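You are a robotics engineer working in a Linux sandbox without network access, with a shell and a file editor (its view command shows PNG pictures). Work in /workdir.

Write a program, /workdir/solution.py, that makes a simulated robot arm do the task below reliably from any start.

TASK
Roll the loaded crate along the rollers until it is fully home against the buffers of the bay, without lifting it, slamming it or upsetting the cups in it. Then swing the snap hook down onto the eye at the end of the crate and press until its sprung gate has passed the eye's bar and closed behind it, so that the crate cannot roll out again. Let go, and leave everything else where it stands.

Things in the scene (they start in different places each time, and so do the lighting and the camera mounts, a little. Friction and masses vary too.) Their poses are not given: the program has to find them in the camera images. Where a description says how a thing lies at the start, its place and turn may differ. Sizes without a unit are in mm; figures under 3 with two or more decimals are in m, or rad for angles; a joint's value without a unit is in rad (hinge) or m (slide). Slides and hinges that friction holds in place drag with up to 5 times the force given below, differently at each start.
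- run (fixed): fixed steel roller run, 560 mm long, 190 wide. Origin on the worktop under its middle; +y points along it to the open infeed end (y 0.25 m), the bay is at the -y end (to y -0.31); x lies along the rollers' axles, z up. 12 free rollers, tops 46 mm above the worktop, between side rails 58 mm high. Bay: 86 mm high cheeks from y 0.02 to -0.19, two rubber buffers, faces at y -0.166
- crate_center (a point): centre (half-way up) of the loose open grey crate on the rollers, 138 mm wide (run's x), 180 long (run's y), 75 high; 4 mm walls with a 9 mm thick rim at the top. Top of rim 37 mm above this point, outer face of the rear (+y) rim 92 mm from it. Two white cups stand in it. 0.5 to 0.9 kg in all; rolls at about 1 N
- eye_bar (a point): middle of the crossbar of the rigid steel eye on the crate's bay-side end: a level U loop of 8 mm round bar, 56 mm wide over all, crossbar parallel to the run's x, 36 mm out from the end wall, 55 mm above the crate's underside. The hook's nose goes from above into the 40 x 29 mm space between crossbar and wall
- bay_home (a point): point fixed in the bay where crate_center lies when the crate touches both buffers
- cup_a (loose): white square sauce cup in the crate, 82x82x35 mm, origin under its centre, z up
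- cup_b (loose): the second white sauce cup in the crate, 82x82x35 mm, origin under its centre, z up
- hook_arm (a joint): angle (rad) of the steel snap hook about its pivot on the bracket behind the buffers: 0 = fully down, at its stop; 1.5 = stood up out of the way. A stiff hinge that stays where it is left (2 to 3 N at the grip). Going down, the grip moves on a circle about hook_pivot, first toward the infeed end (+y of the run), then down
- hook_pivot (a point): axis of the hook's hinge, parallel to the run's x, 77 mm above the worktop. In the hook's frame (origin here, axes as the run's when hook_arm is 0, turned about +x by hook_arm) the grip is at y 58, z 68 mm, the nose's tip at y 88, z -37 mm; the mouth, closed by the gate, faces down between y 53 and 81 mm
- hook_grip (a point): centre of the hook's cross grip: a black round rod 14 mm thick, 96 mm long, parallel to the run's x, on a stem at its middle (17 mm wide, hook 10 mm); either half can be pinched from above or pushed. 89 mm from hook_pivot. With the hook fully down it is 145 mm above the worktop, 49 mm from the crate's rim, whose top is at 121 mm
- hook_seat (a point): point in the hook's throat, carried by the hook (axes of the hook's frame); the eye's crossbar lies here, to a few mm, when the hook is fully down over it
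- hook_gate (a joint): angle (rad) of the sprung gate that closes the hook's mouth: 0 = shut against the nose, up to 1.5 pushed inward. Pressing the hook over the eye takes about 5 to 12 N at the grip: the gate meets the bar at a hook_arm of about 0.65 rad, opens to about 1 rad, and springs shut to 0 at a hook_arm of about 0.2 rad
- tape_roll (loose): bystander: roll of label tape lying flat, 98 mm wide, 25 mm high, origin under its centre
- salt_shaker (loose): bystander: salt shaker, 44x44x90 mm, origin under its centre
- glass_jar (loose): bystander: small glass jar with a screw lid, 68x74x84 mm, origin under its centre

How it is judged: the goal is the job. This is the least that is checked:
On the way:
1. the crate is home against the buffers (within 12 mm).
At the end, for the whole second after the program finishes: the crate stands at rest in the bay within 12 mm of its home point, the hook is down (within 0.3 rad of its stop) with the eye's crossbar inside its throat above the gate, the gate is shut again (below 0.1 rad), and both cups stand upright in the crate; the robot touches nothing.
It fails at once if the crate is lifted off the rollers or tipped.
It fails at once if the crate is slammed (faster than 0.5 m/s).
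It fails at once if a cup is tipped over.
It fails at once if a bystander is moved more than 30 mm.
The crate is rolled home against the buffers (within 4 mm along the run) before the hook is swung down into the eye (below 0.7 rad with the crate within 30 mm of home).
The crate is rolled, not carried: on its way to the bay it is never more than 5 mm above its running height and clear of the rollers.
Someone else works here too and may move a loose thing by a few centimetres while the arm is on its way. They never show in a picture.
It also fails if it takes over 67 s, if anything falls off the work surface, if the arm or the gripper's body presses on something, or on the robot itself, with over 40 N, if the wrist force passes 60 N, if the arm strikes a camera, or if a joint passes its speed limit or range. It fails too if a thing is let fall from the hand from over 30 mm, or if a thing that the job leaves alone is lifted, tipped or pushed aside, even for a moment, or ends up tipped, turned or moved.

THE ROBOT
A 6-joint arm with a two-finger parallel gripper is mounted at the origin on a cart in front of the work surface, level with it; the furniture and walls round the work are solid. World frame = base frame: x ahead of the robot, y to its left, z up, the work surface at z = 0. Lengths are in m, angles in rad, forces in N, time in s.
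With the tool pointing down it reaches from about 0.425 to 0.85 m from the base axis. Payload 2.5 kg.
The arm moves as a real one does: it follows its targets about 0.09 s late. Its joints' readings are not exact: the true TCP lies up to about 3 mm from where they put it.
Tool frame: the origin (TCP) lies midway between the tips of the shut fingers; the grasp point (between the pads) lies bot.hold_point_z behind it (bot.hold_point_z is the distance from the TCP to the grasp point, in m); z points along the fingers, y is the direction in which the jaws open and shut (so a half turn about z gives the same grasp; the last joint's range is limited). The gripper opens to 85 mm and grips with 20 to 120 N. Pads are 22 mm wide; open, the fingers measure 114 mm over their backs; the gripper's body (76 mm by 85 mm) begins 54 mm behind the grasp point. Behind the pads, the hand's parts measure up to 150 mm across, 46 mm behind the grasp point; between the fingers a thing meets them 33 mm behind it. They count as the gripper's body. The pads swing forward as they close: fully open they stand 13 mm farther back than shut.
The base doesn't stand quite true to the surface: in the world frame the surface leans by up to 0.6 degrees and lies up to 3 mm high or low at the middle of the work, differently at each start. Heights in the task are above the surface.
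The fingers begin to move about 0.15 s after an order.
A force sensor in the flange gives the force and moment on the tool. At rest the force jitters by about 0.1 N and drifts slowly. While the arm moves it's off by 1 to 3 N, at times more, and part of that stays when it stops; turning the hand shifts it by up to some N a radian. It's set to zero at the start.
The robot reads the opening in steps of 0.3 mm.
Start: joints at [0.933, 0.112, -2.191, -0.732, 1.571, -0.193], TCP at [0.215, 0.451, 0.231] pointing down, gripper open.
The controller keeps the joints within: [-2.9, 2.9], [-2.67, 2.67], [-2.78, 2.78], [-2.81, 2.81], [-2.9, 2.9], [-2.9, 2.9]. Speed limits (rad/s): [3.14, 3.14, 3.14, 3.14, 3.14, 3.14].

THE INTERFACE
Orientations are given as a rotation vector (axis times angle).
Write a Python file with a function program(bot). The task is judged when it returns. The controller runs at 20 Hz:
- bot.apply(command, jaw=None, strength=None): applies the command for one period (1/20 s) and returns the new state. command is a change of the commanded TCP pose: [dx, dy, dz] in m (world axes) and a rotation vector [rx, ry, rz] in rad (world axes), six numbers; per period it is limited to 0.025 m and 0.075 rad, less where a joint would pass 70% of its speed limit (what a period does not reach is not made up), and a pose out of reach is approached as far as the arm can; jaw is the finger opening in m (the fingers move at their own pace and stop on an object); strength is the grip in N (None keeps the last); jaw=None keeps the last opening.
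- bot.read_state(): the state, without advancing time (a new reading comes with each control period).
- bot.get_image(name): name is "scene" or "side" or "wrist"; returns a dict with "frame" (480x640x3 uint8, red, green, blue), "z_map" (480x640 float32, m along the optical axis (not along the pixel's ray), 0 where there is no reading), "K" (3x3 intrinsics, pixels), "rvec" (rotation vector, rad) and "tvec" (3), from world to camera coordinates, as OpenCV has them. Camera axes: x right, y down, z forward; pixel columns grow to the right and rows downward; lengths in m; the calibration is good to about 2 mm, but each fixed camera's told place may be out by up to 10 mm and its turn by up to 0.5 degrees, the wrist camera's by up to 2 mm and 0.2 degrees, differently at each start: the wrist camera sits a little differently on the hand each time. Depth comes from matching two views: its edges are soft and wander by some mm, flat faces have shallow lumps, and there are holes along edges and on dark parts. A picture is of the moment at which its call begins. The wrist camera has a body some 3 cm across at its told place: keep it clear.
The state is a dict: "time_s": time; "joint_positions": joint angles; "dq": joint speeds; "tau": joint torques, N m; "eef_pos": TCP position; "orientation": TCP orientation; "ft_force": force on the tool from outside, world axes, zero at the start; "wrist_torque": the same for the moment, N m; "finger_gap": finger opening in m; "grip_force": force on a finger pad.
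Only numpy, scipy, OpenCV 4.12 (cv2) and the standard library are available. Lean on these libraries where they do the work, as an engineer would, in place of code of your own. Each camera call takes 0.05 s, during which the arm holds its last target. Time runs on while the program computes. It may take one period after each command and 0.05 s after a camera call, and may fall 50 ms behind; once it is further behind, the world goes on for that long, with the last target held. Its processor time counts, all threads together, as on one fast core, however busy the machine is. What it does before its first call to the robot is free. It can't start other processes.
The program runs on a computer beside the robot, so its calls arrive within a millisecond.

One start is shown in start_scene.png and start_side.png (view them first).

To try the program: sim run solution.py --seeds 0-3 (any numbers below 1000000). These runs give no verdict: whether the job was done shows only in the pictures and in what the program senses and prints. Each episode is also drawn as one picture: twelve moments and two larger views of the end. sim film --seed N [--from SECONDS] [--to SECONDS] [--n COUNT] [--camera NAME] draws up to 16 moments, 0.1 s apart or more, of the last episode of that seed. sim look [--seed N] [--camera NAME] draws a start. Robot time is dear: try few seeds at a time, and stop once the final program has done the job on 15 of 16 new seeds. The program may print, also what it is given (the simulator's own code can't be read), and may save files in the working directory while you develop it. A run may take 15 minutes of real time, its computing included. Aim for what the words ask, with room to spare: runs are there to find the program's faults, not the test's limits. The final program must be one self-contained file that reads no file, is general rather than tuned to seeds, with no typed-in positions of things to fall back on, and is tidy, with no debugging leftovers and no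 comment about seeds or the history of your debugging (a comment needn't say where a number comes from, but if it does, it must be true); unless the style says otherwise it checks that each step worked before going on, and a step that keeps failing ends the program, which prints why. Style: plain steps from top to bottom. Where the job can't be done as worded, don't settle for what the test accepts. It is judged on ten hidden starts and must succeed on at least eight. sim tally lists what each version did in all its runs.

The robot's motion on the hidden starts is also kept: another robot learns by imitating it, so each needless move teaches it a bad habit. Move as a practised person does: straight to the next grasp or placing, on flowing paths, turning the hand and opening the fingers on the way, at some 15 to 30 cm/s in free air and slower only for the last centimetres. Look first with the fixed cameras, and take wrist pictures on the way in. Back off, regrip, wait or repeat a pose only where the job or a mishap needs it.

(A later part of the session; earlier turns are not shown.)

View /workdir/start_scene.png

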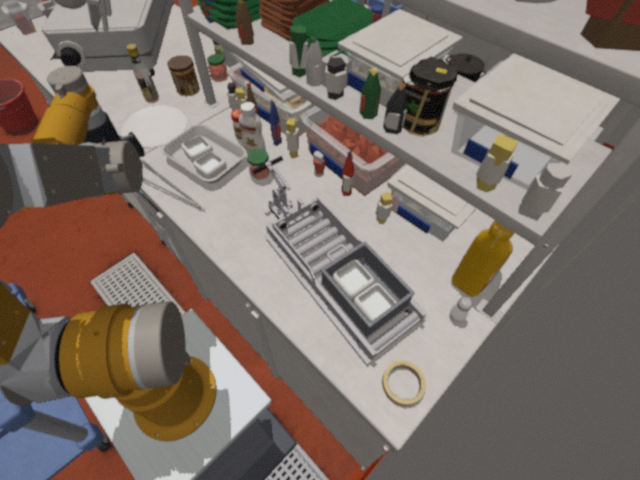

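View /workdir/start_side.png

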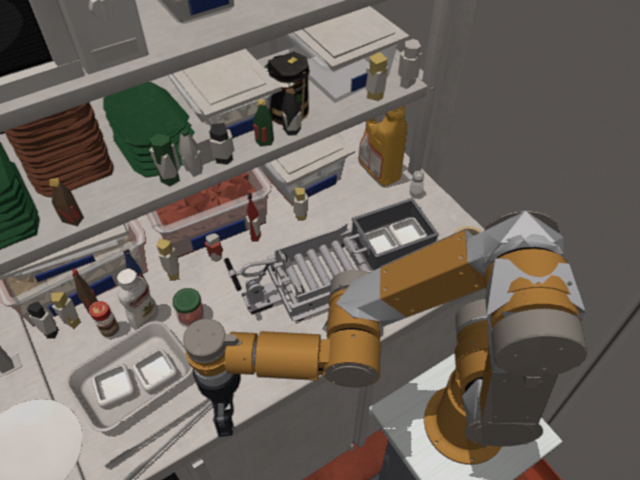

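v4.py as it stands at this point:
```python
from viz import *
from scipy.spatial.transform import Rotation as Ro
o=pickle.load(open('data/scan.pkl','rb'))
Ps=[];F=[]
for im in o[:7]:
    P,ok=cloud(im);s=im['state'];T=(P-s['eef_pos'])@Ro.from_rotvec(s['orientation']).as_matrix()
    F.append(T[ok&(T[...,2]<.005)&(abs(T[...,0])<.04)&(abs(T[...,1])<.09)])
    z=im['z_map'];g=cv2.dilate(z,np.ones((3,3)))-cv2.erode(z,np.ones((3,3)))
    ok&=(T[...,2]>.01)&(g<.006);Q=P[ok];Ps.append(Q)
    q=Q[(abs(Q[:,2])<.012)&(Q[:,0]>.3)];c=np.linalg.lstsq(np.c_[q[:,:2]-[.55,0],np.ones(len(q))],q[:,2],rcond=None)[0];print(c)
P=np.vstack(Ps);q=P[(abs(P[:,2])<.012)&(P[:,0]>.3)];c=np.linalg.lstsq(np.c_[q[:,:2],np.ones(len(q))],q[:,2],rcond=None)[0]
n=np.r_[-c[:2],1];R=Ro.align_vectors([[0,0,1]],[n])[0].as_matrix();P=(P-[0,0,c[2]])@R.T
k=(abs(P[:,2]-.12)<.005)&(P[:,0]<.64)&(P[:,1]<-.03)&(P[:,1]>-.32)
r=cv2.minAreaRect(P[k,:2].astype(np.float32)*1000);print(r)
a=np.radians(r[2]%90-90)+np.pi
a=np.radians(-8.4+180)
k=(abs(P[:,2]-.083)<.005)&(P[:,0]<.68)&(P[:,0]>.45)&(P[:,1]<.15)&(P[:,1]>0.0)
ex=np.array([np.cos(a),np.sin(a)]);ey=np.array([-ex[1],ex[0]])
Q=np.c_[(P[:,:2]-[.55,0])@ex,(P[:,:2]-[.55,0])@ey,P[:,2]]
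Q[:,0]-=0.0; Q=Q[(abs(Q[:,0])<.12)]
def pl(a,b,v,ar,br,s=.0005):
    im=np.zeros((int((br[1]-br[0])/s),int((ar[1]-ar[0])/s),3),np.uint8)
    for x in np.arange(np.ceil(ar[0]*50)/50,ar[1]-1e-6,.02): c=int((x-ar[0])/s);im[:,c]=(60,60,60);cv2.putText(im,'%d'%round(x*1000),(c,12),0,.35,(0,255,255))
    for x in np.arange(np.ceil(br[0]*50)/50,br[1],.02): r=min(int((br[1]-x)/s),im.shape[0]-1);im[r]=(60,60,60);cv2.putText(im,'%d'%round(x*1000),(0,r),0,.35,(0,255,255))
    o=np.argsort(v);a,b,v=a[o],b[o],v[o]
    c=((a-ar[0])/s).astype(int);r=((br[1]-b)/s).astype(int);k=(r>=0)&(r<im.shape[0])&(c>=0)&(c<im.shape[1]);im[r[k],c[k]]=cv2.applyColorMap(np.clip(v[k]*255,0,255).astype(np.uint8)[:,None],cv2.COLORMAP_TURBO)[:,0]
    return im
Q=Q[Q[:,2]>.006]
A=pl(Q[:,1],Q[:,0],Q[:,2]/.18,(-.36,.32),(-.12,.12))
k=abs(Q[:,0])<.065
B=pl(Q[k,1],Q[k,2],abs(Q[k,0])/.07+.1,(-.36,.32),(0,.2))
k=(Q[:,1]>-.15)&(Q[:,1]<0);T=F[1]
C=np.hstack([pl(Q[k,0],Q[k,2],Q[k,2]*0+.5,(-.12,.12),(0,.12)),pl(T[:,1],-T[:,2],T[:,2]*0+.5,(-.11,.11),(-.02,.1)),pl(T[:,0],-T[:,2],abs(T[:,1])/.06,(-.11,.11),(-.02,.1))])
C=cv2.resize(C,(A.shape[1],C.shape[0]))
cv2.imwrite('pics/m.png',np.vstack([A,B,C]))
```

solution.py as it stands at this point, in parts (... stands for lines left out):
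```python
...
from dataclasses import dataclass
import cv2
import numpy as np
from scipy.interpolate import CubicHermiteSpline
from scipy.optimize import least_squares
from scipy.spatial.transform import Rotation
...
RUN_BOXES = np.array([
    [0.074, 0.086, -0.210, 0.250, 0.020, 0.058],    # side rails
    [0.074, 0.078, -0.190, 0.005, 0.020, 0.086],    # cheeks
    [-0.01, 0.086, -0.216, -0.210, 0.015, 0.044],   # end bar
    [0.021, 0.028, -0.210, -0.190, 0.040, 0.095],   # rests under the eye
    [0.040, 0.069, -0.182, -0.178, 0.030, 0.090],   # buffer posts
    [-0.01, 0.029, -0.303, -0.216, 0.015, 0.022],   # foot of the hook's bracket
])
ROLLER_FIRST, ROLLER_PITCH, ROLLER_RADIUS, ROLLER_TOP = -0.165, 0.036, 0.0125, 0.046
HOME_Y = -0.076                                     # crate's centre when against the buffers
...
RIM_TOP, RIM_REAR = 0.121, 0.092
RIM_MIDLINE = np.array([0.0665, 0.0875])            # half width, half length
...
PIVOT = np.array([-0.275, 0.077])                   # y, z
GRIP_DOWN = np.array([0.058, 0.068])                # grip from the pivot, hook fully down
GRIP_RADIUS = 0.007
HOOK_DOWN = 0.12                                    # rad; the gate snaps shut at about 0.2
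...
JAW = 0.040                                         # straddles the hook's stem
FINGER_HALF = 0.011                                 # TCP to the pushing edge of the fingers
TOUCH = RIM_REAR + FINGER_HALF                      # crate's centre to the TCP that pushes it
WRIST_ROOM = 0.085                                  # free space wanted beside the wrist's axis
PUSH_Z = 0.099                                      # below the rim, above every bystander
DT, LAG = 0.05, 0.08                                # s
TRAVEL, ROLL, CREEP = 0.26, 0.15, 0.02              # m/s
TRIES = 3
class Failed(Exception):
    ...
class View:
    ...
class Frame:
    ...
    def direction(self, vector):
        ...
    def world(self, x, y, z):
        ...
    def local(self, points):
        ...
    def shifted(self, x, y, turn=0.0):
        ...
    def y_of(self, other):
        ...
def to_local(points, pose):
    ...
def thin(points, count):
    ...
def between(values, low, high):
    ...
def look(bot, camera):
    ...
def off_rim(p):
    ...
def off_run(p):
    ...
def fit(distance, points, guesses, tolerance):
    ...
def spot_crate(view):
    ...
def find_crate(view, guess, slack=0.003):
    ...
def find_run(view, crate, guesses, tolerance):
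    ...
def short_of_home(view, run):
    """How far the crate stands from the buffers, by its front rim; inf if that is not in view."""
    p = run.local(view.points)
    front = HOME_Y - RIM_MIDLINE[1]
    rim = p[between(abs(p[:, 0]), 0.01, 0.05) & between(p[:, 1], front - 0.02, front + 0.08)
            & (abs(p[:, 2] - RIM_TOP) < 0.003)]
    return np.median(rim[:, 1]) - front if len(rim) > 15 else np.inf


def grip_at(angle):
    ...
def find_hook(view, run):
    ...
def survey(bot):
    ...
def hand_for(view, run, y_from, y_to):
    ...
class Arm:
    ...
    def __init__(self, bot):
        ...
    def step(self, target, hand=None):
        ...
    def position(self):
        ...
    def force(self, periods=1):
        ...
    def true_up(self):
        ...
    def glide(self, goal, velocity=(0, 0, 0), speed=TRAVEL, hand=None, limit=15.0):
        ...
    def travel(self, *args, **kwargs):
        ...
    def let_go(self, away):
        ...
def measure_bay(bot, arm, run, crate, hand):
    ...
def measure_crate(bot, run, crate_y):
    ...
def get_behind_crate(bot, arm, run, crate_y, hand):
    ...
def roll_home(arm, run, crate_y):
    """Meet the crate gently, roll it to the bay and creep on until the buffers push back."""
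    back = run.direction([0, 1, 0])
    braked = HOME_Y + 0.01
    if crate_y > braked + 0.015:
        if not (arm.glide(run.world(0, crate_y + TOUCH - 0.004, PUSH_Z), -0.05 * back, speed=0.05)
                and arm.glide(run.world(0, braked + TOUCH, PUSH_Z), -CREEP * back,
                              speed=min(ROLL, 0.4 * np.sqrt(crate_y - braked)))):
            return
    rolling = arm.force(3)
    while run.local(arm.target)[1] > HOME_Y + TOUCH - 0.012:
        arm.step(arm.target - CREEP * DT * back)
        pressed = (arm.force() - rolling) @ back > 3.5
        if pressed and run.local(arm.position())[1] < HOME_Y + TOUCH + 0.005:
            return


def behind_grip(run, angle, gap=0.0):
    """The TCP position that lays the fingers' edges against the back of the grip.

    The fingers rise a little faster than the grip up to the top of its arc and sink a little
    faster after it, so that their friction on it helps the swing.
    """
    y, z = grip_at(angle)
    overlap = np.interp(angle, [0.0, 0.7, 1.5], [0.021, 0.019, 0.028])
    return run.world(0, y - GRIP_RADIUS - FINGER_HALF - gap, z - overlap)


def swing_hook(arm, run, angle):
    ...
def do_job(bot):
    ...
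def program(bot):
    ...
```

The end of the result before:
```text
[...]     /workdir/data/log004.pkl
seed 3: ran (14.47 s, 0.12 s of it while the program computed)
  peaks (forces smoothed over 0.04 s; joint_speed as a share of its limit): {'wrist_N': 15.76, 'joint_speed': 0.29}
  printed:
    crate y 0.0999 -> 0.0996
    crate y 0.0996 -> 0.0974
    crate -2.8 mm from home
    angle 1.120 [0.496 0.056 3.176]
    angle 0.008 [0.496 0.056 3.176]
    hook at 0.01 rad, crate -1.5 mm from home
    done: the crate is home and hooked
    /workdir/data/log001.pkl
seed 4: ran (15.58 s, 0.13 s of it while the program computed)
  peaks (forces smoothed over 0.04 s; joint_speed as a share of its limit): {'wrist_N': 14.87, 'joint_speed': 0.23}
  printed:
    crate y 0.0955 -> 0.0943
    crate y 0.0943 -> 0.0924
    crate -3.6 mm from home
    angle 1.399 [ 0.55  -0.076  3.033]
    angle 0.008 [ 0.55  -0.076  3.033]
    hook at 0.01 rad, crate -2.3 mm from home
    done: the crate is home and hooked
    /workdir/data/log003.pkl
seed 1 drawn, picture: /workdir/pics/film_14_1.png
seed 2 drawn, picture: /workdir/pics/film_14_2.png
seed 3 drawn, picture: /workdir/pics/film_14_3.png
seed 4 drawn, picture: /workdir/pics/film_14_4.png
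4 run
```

```bash
cd /workdir; cat > t2.py <<'E'
import pickle,numpy as np,cv2,solution as S,sys
class B:
    def __init__(s,d): s.d=d
    def get_image(s,n): return s.d
rows=[]
for f in sys.argv[1:]:
    log,ims=pickle.load(open(f'data/log{f}.pkl','rb'))
    v,run,cr=S.survey(B(ims[0]))
    W=[S.look(B(i),'wrist') for i in ims if i['name']=='wrist']
    run=S.find_run(W[0],cr,[run.shifted(x,y) for x in np.arange(-.024,.025,.006) for y in np.arange(-.024,.025,.006)],.002)
    im=np.zeros((700,900,3),np.uint8);s=.0002
    for y in np.arange(-.30,-.12,.01): c=int((y+.3)/s);im[:,c]=50;cv2.putText(im,'%d'%round(y*1000),(c,12),0,.35,(0,255,255))
    for z in np.arange(.02,.15,.01): r=int((.15-z)/s);im[r]=50;cv2.putText(im,'%d'%round(z*1000),(0,r),0,.35,(0,255,255))
    for w,col in zip((W[0],W[-2],W[-1]),((0,0,255),(0,255,0),(255,200,0))):
        p=run.local(w.points);p=p[(abs(p[:,0])<.06)&(abs(p[:,0])>.007)]
        for q in p: cv2.circle(im,(int((q[1]+.3)/s),int((.15-q[2])/s)),1,col)
        print(f,(w.worktop@[*run.world(0,-.2,0)[:2],1]).round(4),w.worktop[:2].round(4))
    rows.append(im)
cv2.imwrite('pics/m.png',np.vstack([np.hstack(rows[:2]),np.hstack(rows[2:4])]))
E
python3 t2.py 001 002 003 004; python3 plot.py data/log002.pkl
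```

View /workdir/pics/m.png

View /workdir/pics/plot.png

View /workdir/pics/film_14_1.png

```text
001 -0.0013 [ 0.0117 -0.0001]
001 -0.0009 [0.012  0.0004]
001 -0.001 [0.0119 0.0004]
002 0.0024 [-0.0059 -0.0044]
002 0.0027 [-0.0055 -0.0036]
002 0.0026 [-0.0058 -0.0042]
003 0.0023 [-0.004  -0.0058]
003 0.0026 [-0.0037 -0.0053]
003 0.0025 [-0.0038 -0.0055]
004 0.0024 [0.0066 0.0041]
004 0.0026 [0.0068 0.0045]
004 0.0026 [0.0066 0.0041]
[2.19 3.49 4.19 9.39] [0.1 0.1 0.1 0.1]
```

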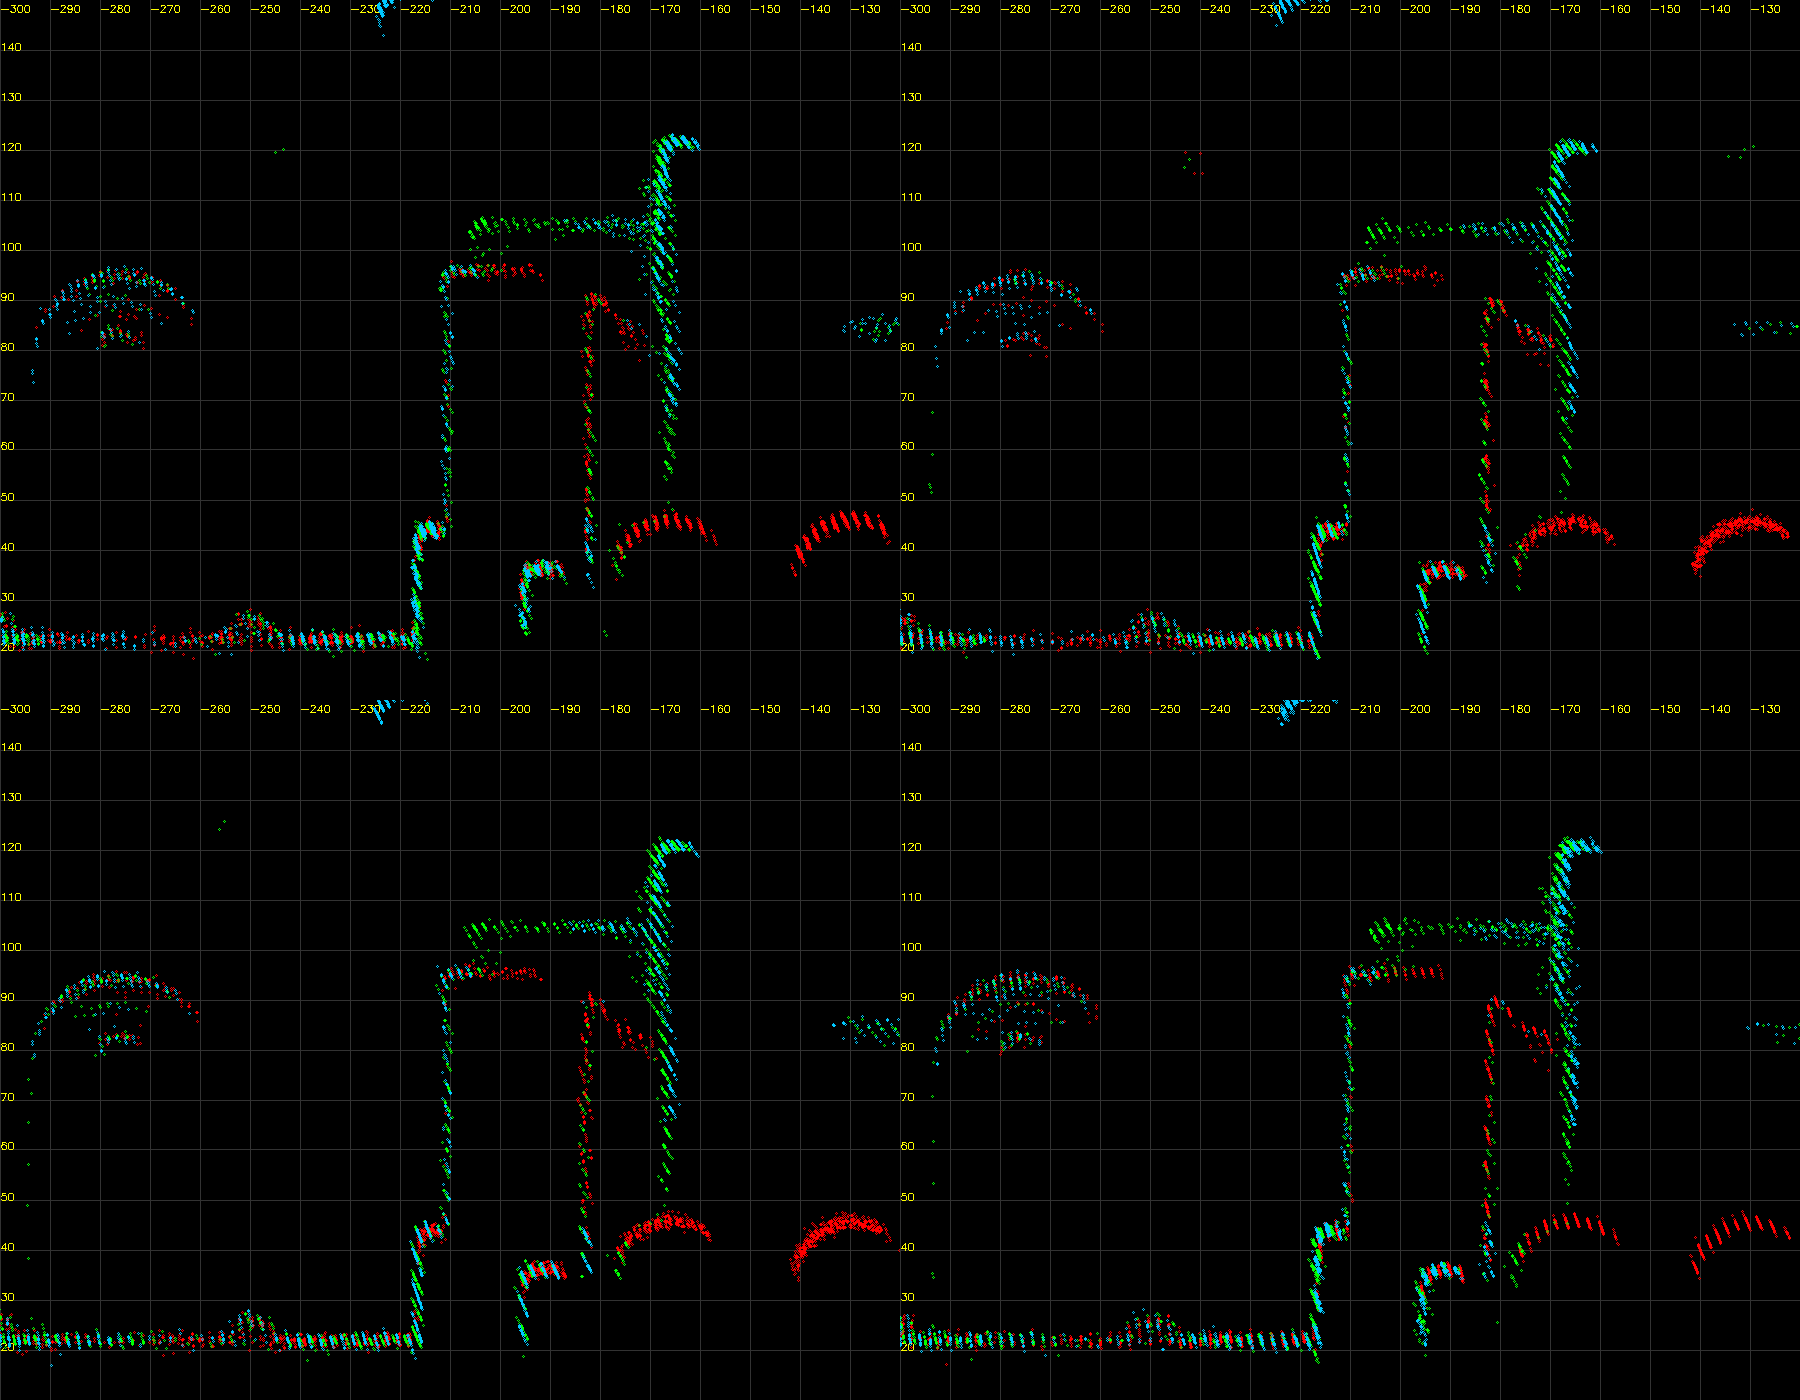

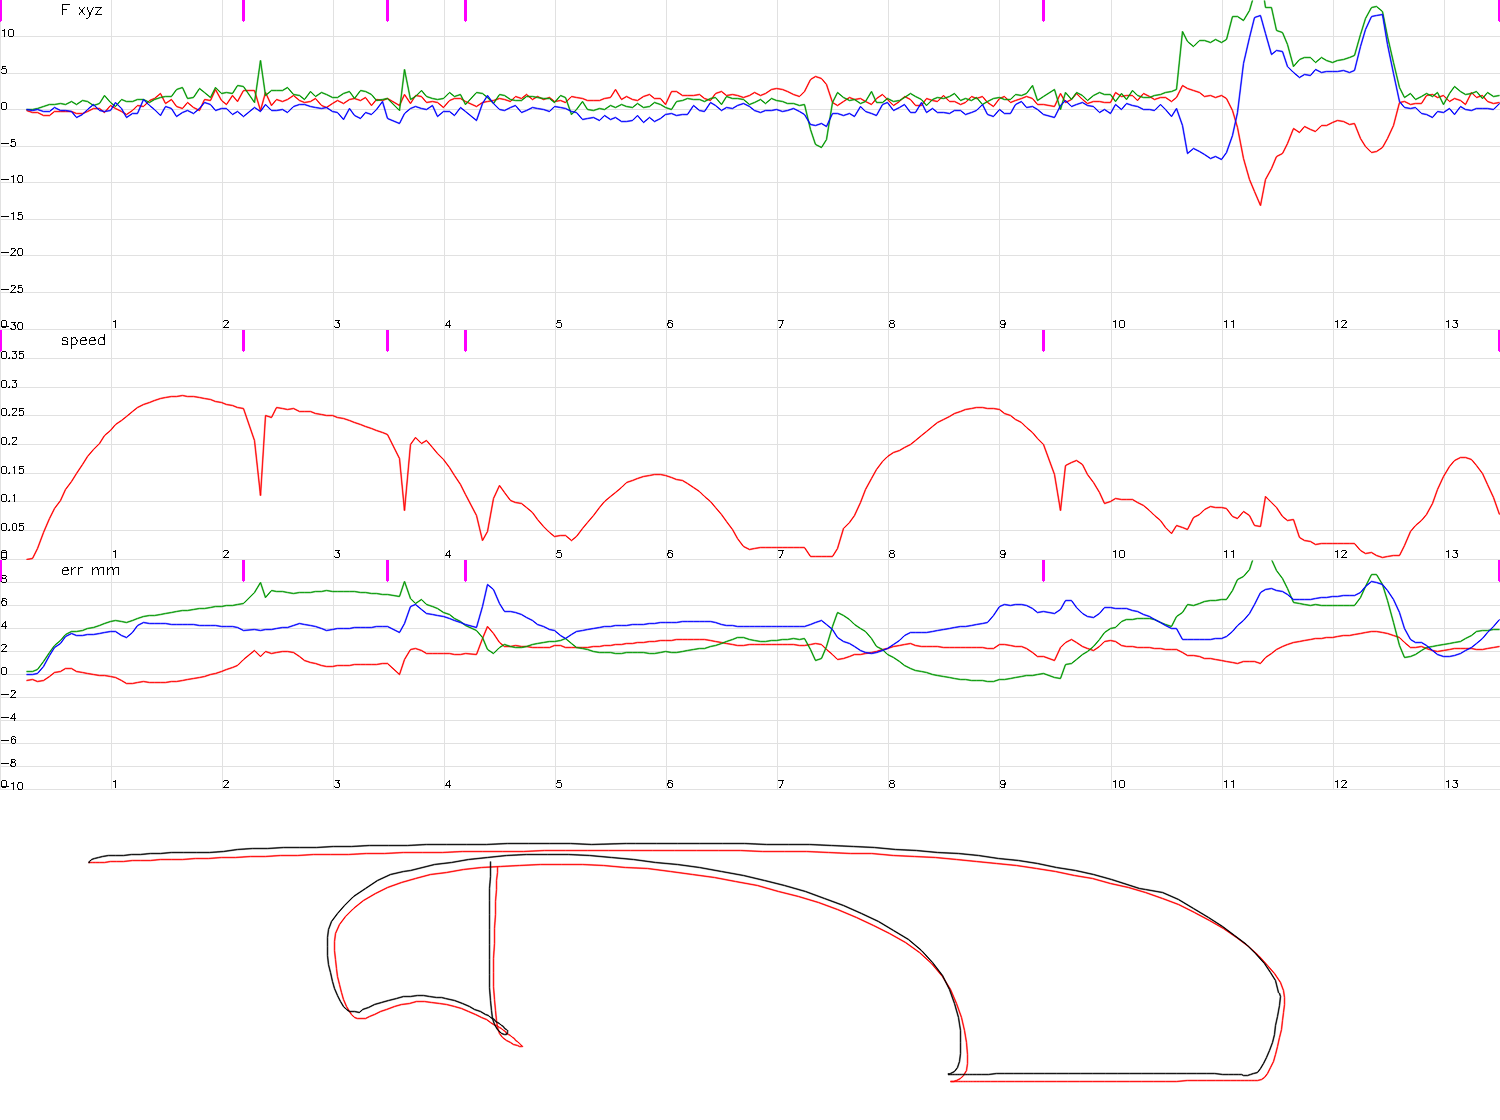

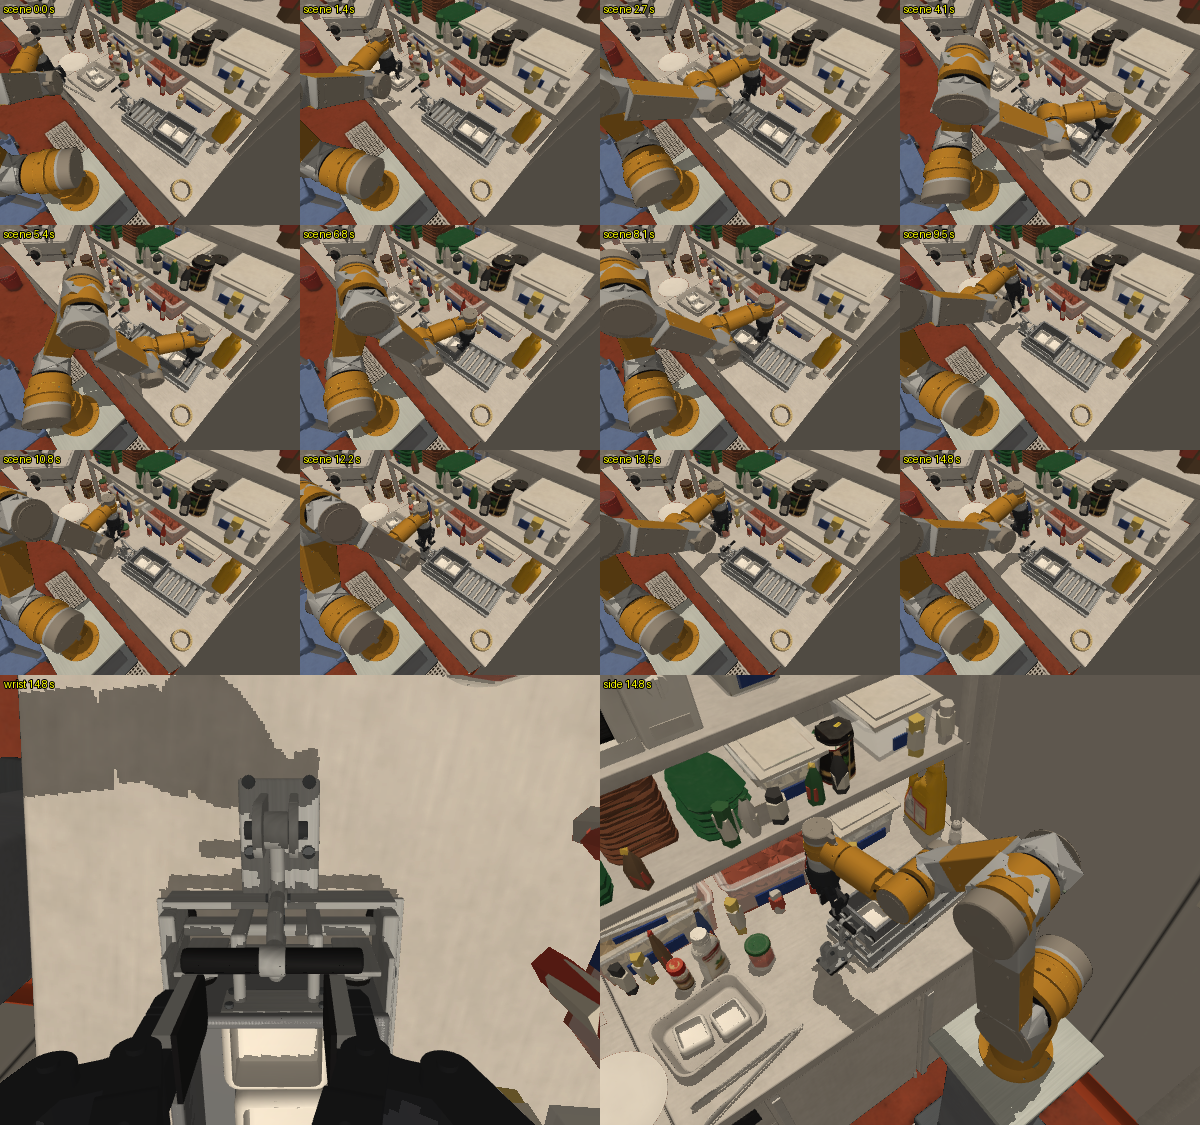

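```bash
cd /workdir; python3 - <<'E'
s=open('solution.py').read()
def rep(a,b):
    global s
    assert s.count(a)==1,a
    s=s.replace(a,b)
rep('''    """How far the crate stands from the buffers, by its front rim; inf if that is not in view."""''','''    """The crate's gap to the buffers, by the face of its front rim; inf if that is not in view."""''')
rep('''    front = HOME_Y - RIM_MIDLINE[1]
    rim = p[between(abs(p[:, 0]), 0.01, 0.05) & between(p[:, 1], front - 0.02, front + 0.08)
            & (abs(p[:, 2] - RIM_TOP) < 0.003)]
    return np.median(rim[:, 1]) - front if len(rim) > 15 else np.inf''','''    front = HOME_Y - RIM_END
    face = p[between(abs(p[:, 0]), 0.01, 0.05) & between(p[:, 1], front - 0.02, front + 0.08)
             & between(p[:, 2], RIM_TOP - 0.008, RIM_TOP - 0.002)]
    return np.median(face[:, 1]) - front if len(face) > 10 else np.inf''')
s=s.replace("RIM_REAR","RIM_END")
rep("RIM_TOP, RIM_END = 0.121, 0.092","RIM_TOP, RIM_END = 0.121, 0.092                     # height; centre to an end's outer face")
rep("TOUCH = RIM_END + FINGER_HALF  ","TOUCH = RIM_END + FINGER_HALF   ")
rep('''        pressed = (arm.force() - rolling) @ back > 3.5
        if pressed and run.local(arm.position())[1] < HOME_Y + TOUCH + 0.005:
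            return''','''        at_buffers = run.local(arm.position())[1] < HOME_Y + TOUCH + 0.005
        if (arm.force() - rolling) @ back > (3.5 if at_buffers else 12.0):
            return''')
rep('''    The fingers rise a little faster than the grip up to the top of its arc and sink a little
    faster after it, so that their friction on it helps the swing.''','''    The back of the grip turns upward as the hook swings, so the fingers rise with it. Before
    the top of the arc they rise a little faster, so that their friction helps the swing.''')
rep("[0.021, 0.019, 0.028]","[0.018, 0.022, 0.030]")
open('solution.py','w').write(s)
E
cat > fault.txt <<'E'

_rh,_sh,_mc=roll_home,swing_hook,measure_crate
_n={'r':0,'s':0,'m':0}
def roll_home(arm,run,y):
    _n['r']+=1
    if _n['r']>1: return _rh(arm,run,y)
    global HOME_Y
    h=HOME_Y;HOME_Y=h+(0.045 if run.pose[2]>3.14 else 0.022)
    _rh(arm,run,y);HOME_Y=h
def swing_hook(arm,run,a):
    _n['s']+=1
    if _n['s']>1: return _sh(arm,run,a)
    while a>0.5: a-=.04;arm.step(behind_grip(run,a))
def measure_crate(b,r,y):
    _n['m']+=1
    return _mc(b,r,y)-(0.035 if _n['m']==1 else 0)
E
cat solution.py fault.txt wrap.txt > devf.py; sim run devf.py --seeds 5; sim run devf.py --seeds 3; cat solution.py wrap.txt > dev.py; sim run dev.py --seeds 6-9
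```

```text
seed 5: ran (23.57 s, 0.12 s of it while the program computed)
  peaks (forces smoothed over 0.04 s; joint_speed as a share of its limit): {'wrist_N': 25.64, 'joint_speed': 0.26}
  printed:
    crate y 0.0965 -> 0.0610
    crate y 0.0610 -> 0.0933
    crate y 0.0933 -> 0.0939
    crate +8.1 mm from home
    crate y -0.0679 -> -0.0674
    crate y -0.0674 -> -0.0684
    crate -0.2 mm from home
    angle 1.156 [0.498 0.035 3.086]
    angle 0.525 [0.498 0.035 3.086]
    hook at 0.52 rad, crate +3.6 mm from home
    angle -0.002 [0.498 0.035 3.086]
    hook at -0.00 rad, crate +1.1 mm from home
    done: the crate is home and hooked
    /workdir/data/log005.pkl
seed 5 drawn, picture: /workdir/pics/film_15_5.png
1 run
seed 3: ran (23.97 s, 0.12 s of it while the program computed)
  peaks (forces smoothed over 0.04 s; joint_speed as a share of its limit): {'wrist_N': 15.0, 'joint_speed': 0.29}
  printed:
    crate y 0.0999 -> 0.0646
    crate y 0.0646 -> 0.0974
    crate y 0.0974 -> 0.0973
    crate +32.3 mm from home
    crate y -0.0437 -> -0.0434
    crate y -0.0434 -> -0.0450
    crate +0.1 mm from home
    angle 1.120 [0.496 0.056 3.176]
    angle 0.506 [0.496 0.056 3.176]
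    hook at 0.51 rad, crate +2.1 mm from home
    angle 0.008 [0.496 0.056 3.176]
    hook at 0.01 rad, crate +0.8 mm from home
    done: the crate is home and hooked
    /workdir/data/log006.pkl
seed 3 drawn, picture: /workdir/pics/film_16_3.png
1 run
seed 6: ran (14.77 s, 0.12 s of it while the program computed)
  peaks (forces smoothed over 0.04 s; joint_speed as a share of its limit): {'wrist_N': 15.34, 'joint_speed': 0.27}
  printed:
    crate y 0.1187 -> 0.1175
    crate y 0.1175 -> 0.1156
    crate -1.1 mm from home
    angle 1.030 [ 0.485 -0.027  3.114]
    angle 0.003 [ 0.485 -0.027  3.114]
    hook at 0.00 rad, crate -0.2 mm from home
    done: the crate is home and hooked
    /workdir/data/log007.pkl
seed 7: ran (16.19 s, 0.14 s of it while the program computed)
  peaks (forces smoothed over 0.04 s; joint_speed as a share of its limit): {'wrist_N': 18.46, 'joint_speed': 0.23}
  printed:
    crate y 0.1410 -> 0.1397
    crate y 0.1397 -> 0.1379
    crate -0.5 mm from home
    angle 1.400 [ 0.548 -0.054  3.072]
    angle -0.001 [ 0.548 -0.054  3.072]
    hook at -0.00 rad, crate +0.5 mm from home
    done: the crate is home and hooked
    /workdir/data/log008.pkl
seed 8: ran (14.85 s, 0.1 s of it while the program computed)
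  peaks (forces smoothed over 0.04 s; joint_speed as a share of its limit): {'wrist_N': 18.93, 'joint_speed': 0.28}
  printed:
    crate y 0.0946 -> 0.0954
    crate y 0.0954 -> 0.0936
    crate -0.9 mm from home
    angle 1.115 [ 0.531 -0.078  3.238]
    angle 0.004 [ 0.531 -0.078  3.238]
    hook at 0.00 rad, crate -0.1 mm from home
    done: the crate is home and hooked
    /workdir/data/log010.pkl
seed 9: ran (14.99 s, 0.09 s of it while the program computed)
  peaks (forces smoothed over 0.04 s; joint_speed as a share of its limit): {'wrist_N': 20.17, 'joint_speed': 0.37}
  printed:
    crate y 0.1452 -> 0.1439
    crate y 0.1439 -> 0.1417
    crate -0.9 mm from home
    angle 1.136 [0.435 0.07  3.236]
    angle 0.000 [0.435 0.07  3.236]
    hook at 0.00 rad, crate +0.3 mm from home
    done: the crate is home and hooked
    /workdir/data/log009.pkl
seed 6 drawn, picture: /workdir/pics/film_20_6.png
seed 7 drawn, picture: /workdir/pics/film_20_7.png
seed 8 drawn, picture: /workdir/pics/film_20_8.png
seed 9 drawn, picture: /workdir/pics/film_20_9.png
4 run
```

```bash
cd /workdir; python3 plot.py data/log009.pkl; python3 - <<'E'
import pickle,numpy as np
log,ims=pickle.load(open('data/log009.pkl','rb'))
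q=np.array([s['joint_positions'] for c,s in log]);print(q.min(0).round(2),q.max(0).round(2))
E
sim film --seed 9 --from 10 --to 14 --n 12 --camera wrist; sim film --seed 9 --from 2 --to 13.5 --n 12 --camera side
```

View /workdir/pics/plot.png

```text
[1.49 2.99 3.69 9.19] [0.1 0.1 0.1 0.1]
[-0.59 -0.1  -2.53 -1.4   1.57 -2.26] [ 0.93  0.52 -1.98 -0.66  1.59 -0.19]
picture: /workdir/pics/part_0_9.png
picture: /workdir/pics/part_1_9.png
```

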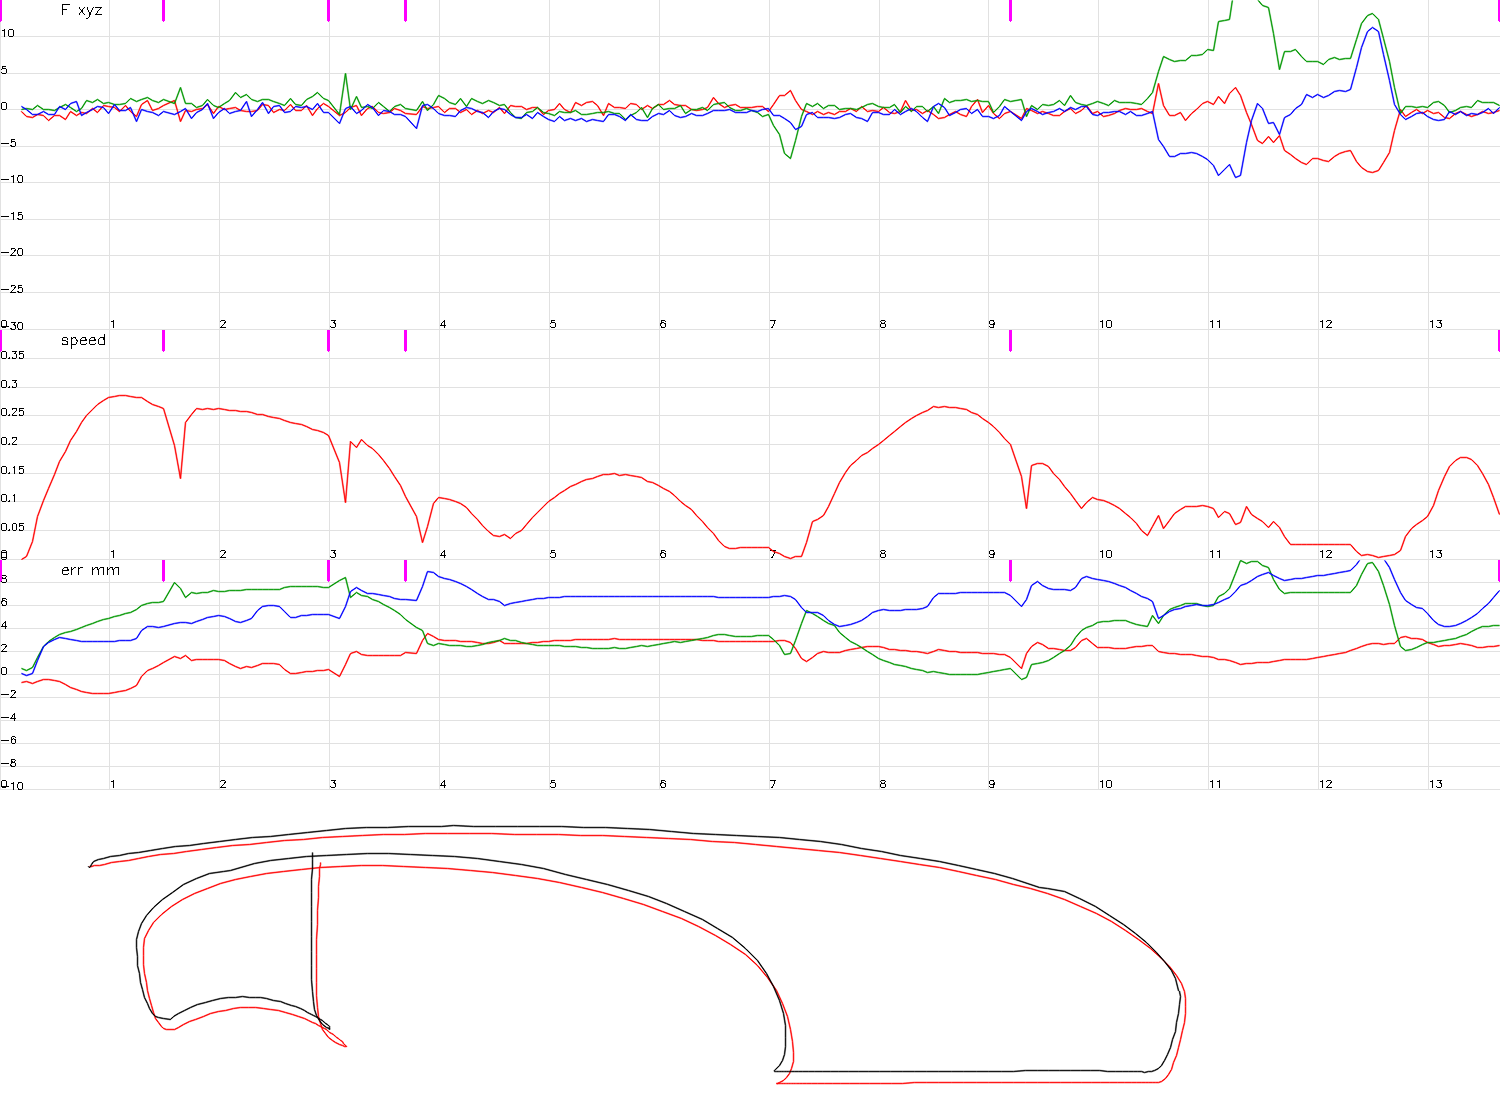

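View /workdir/pics/part_0_9.png

View /workdir/pics/part_1_9.png

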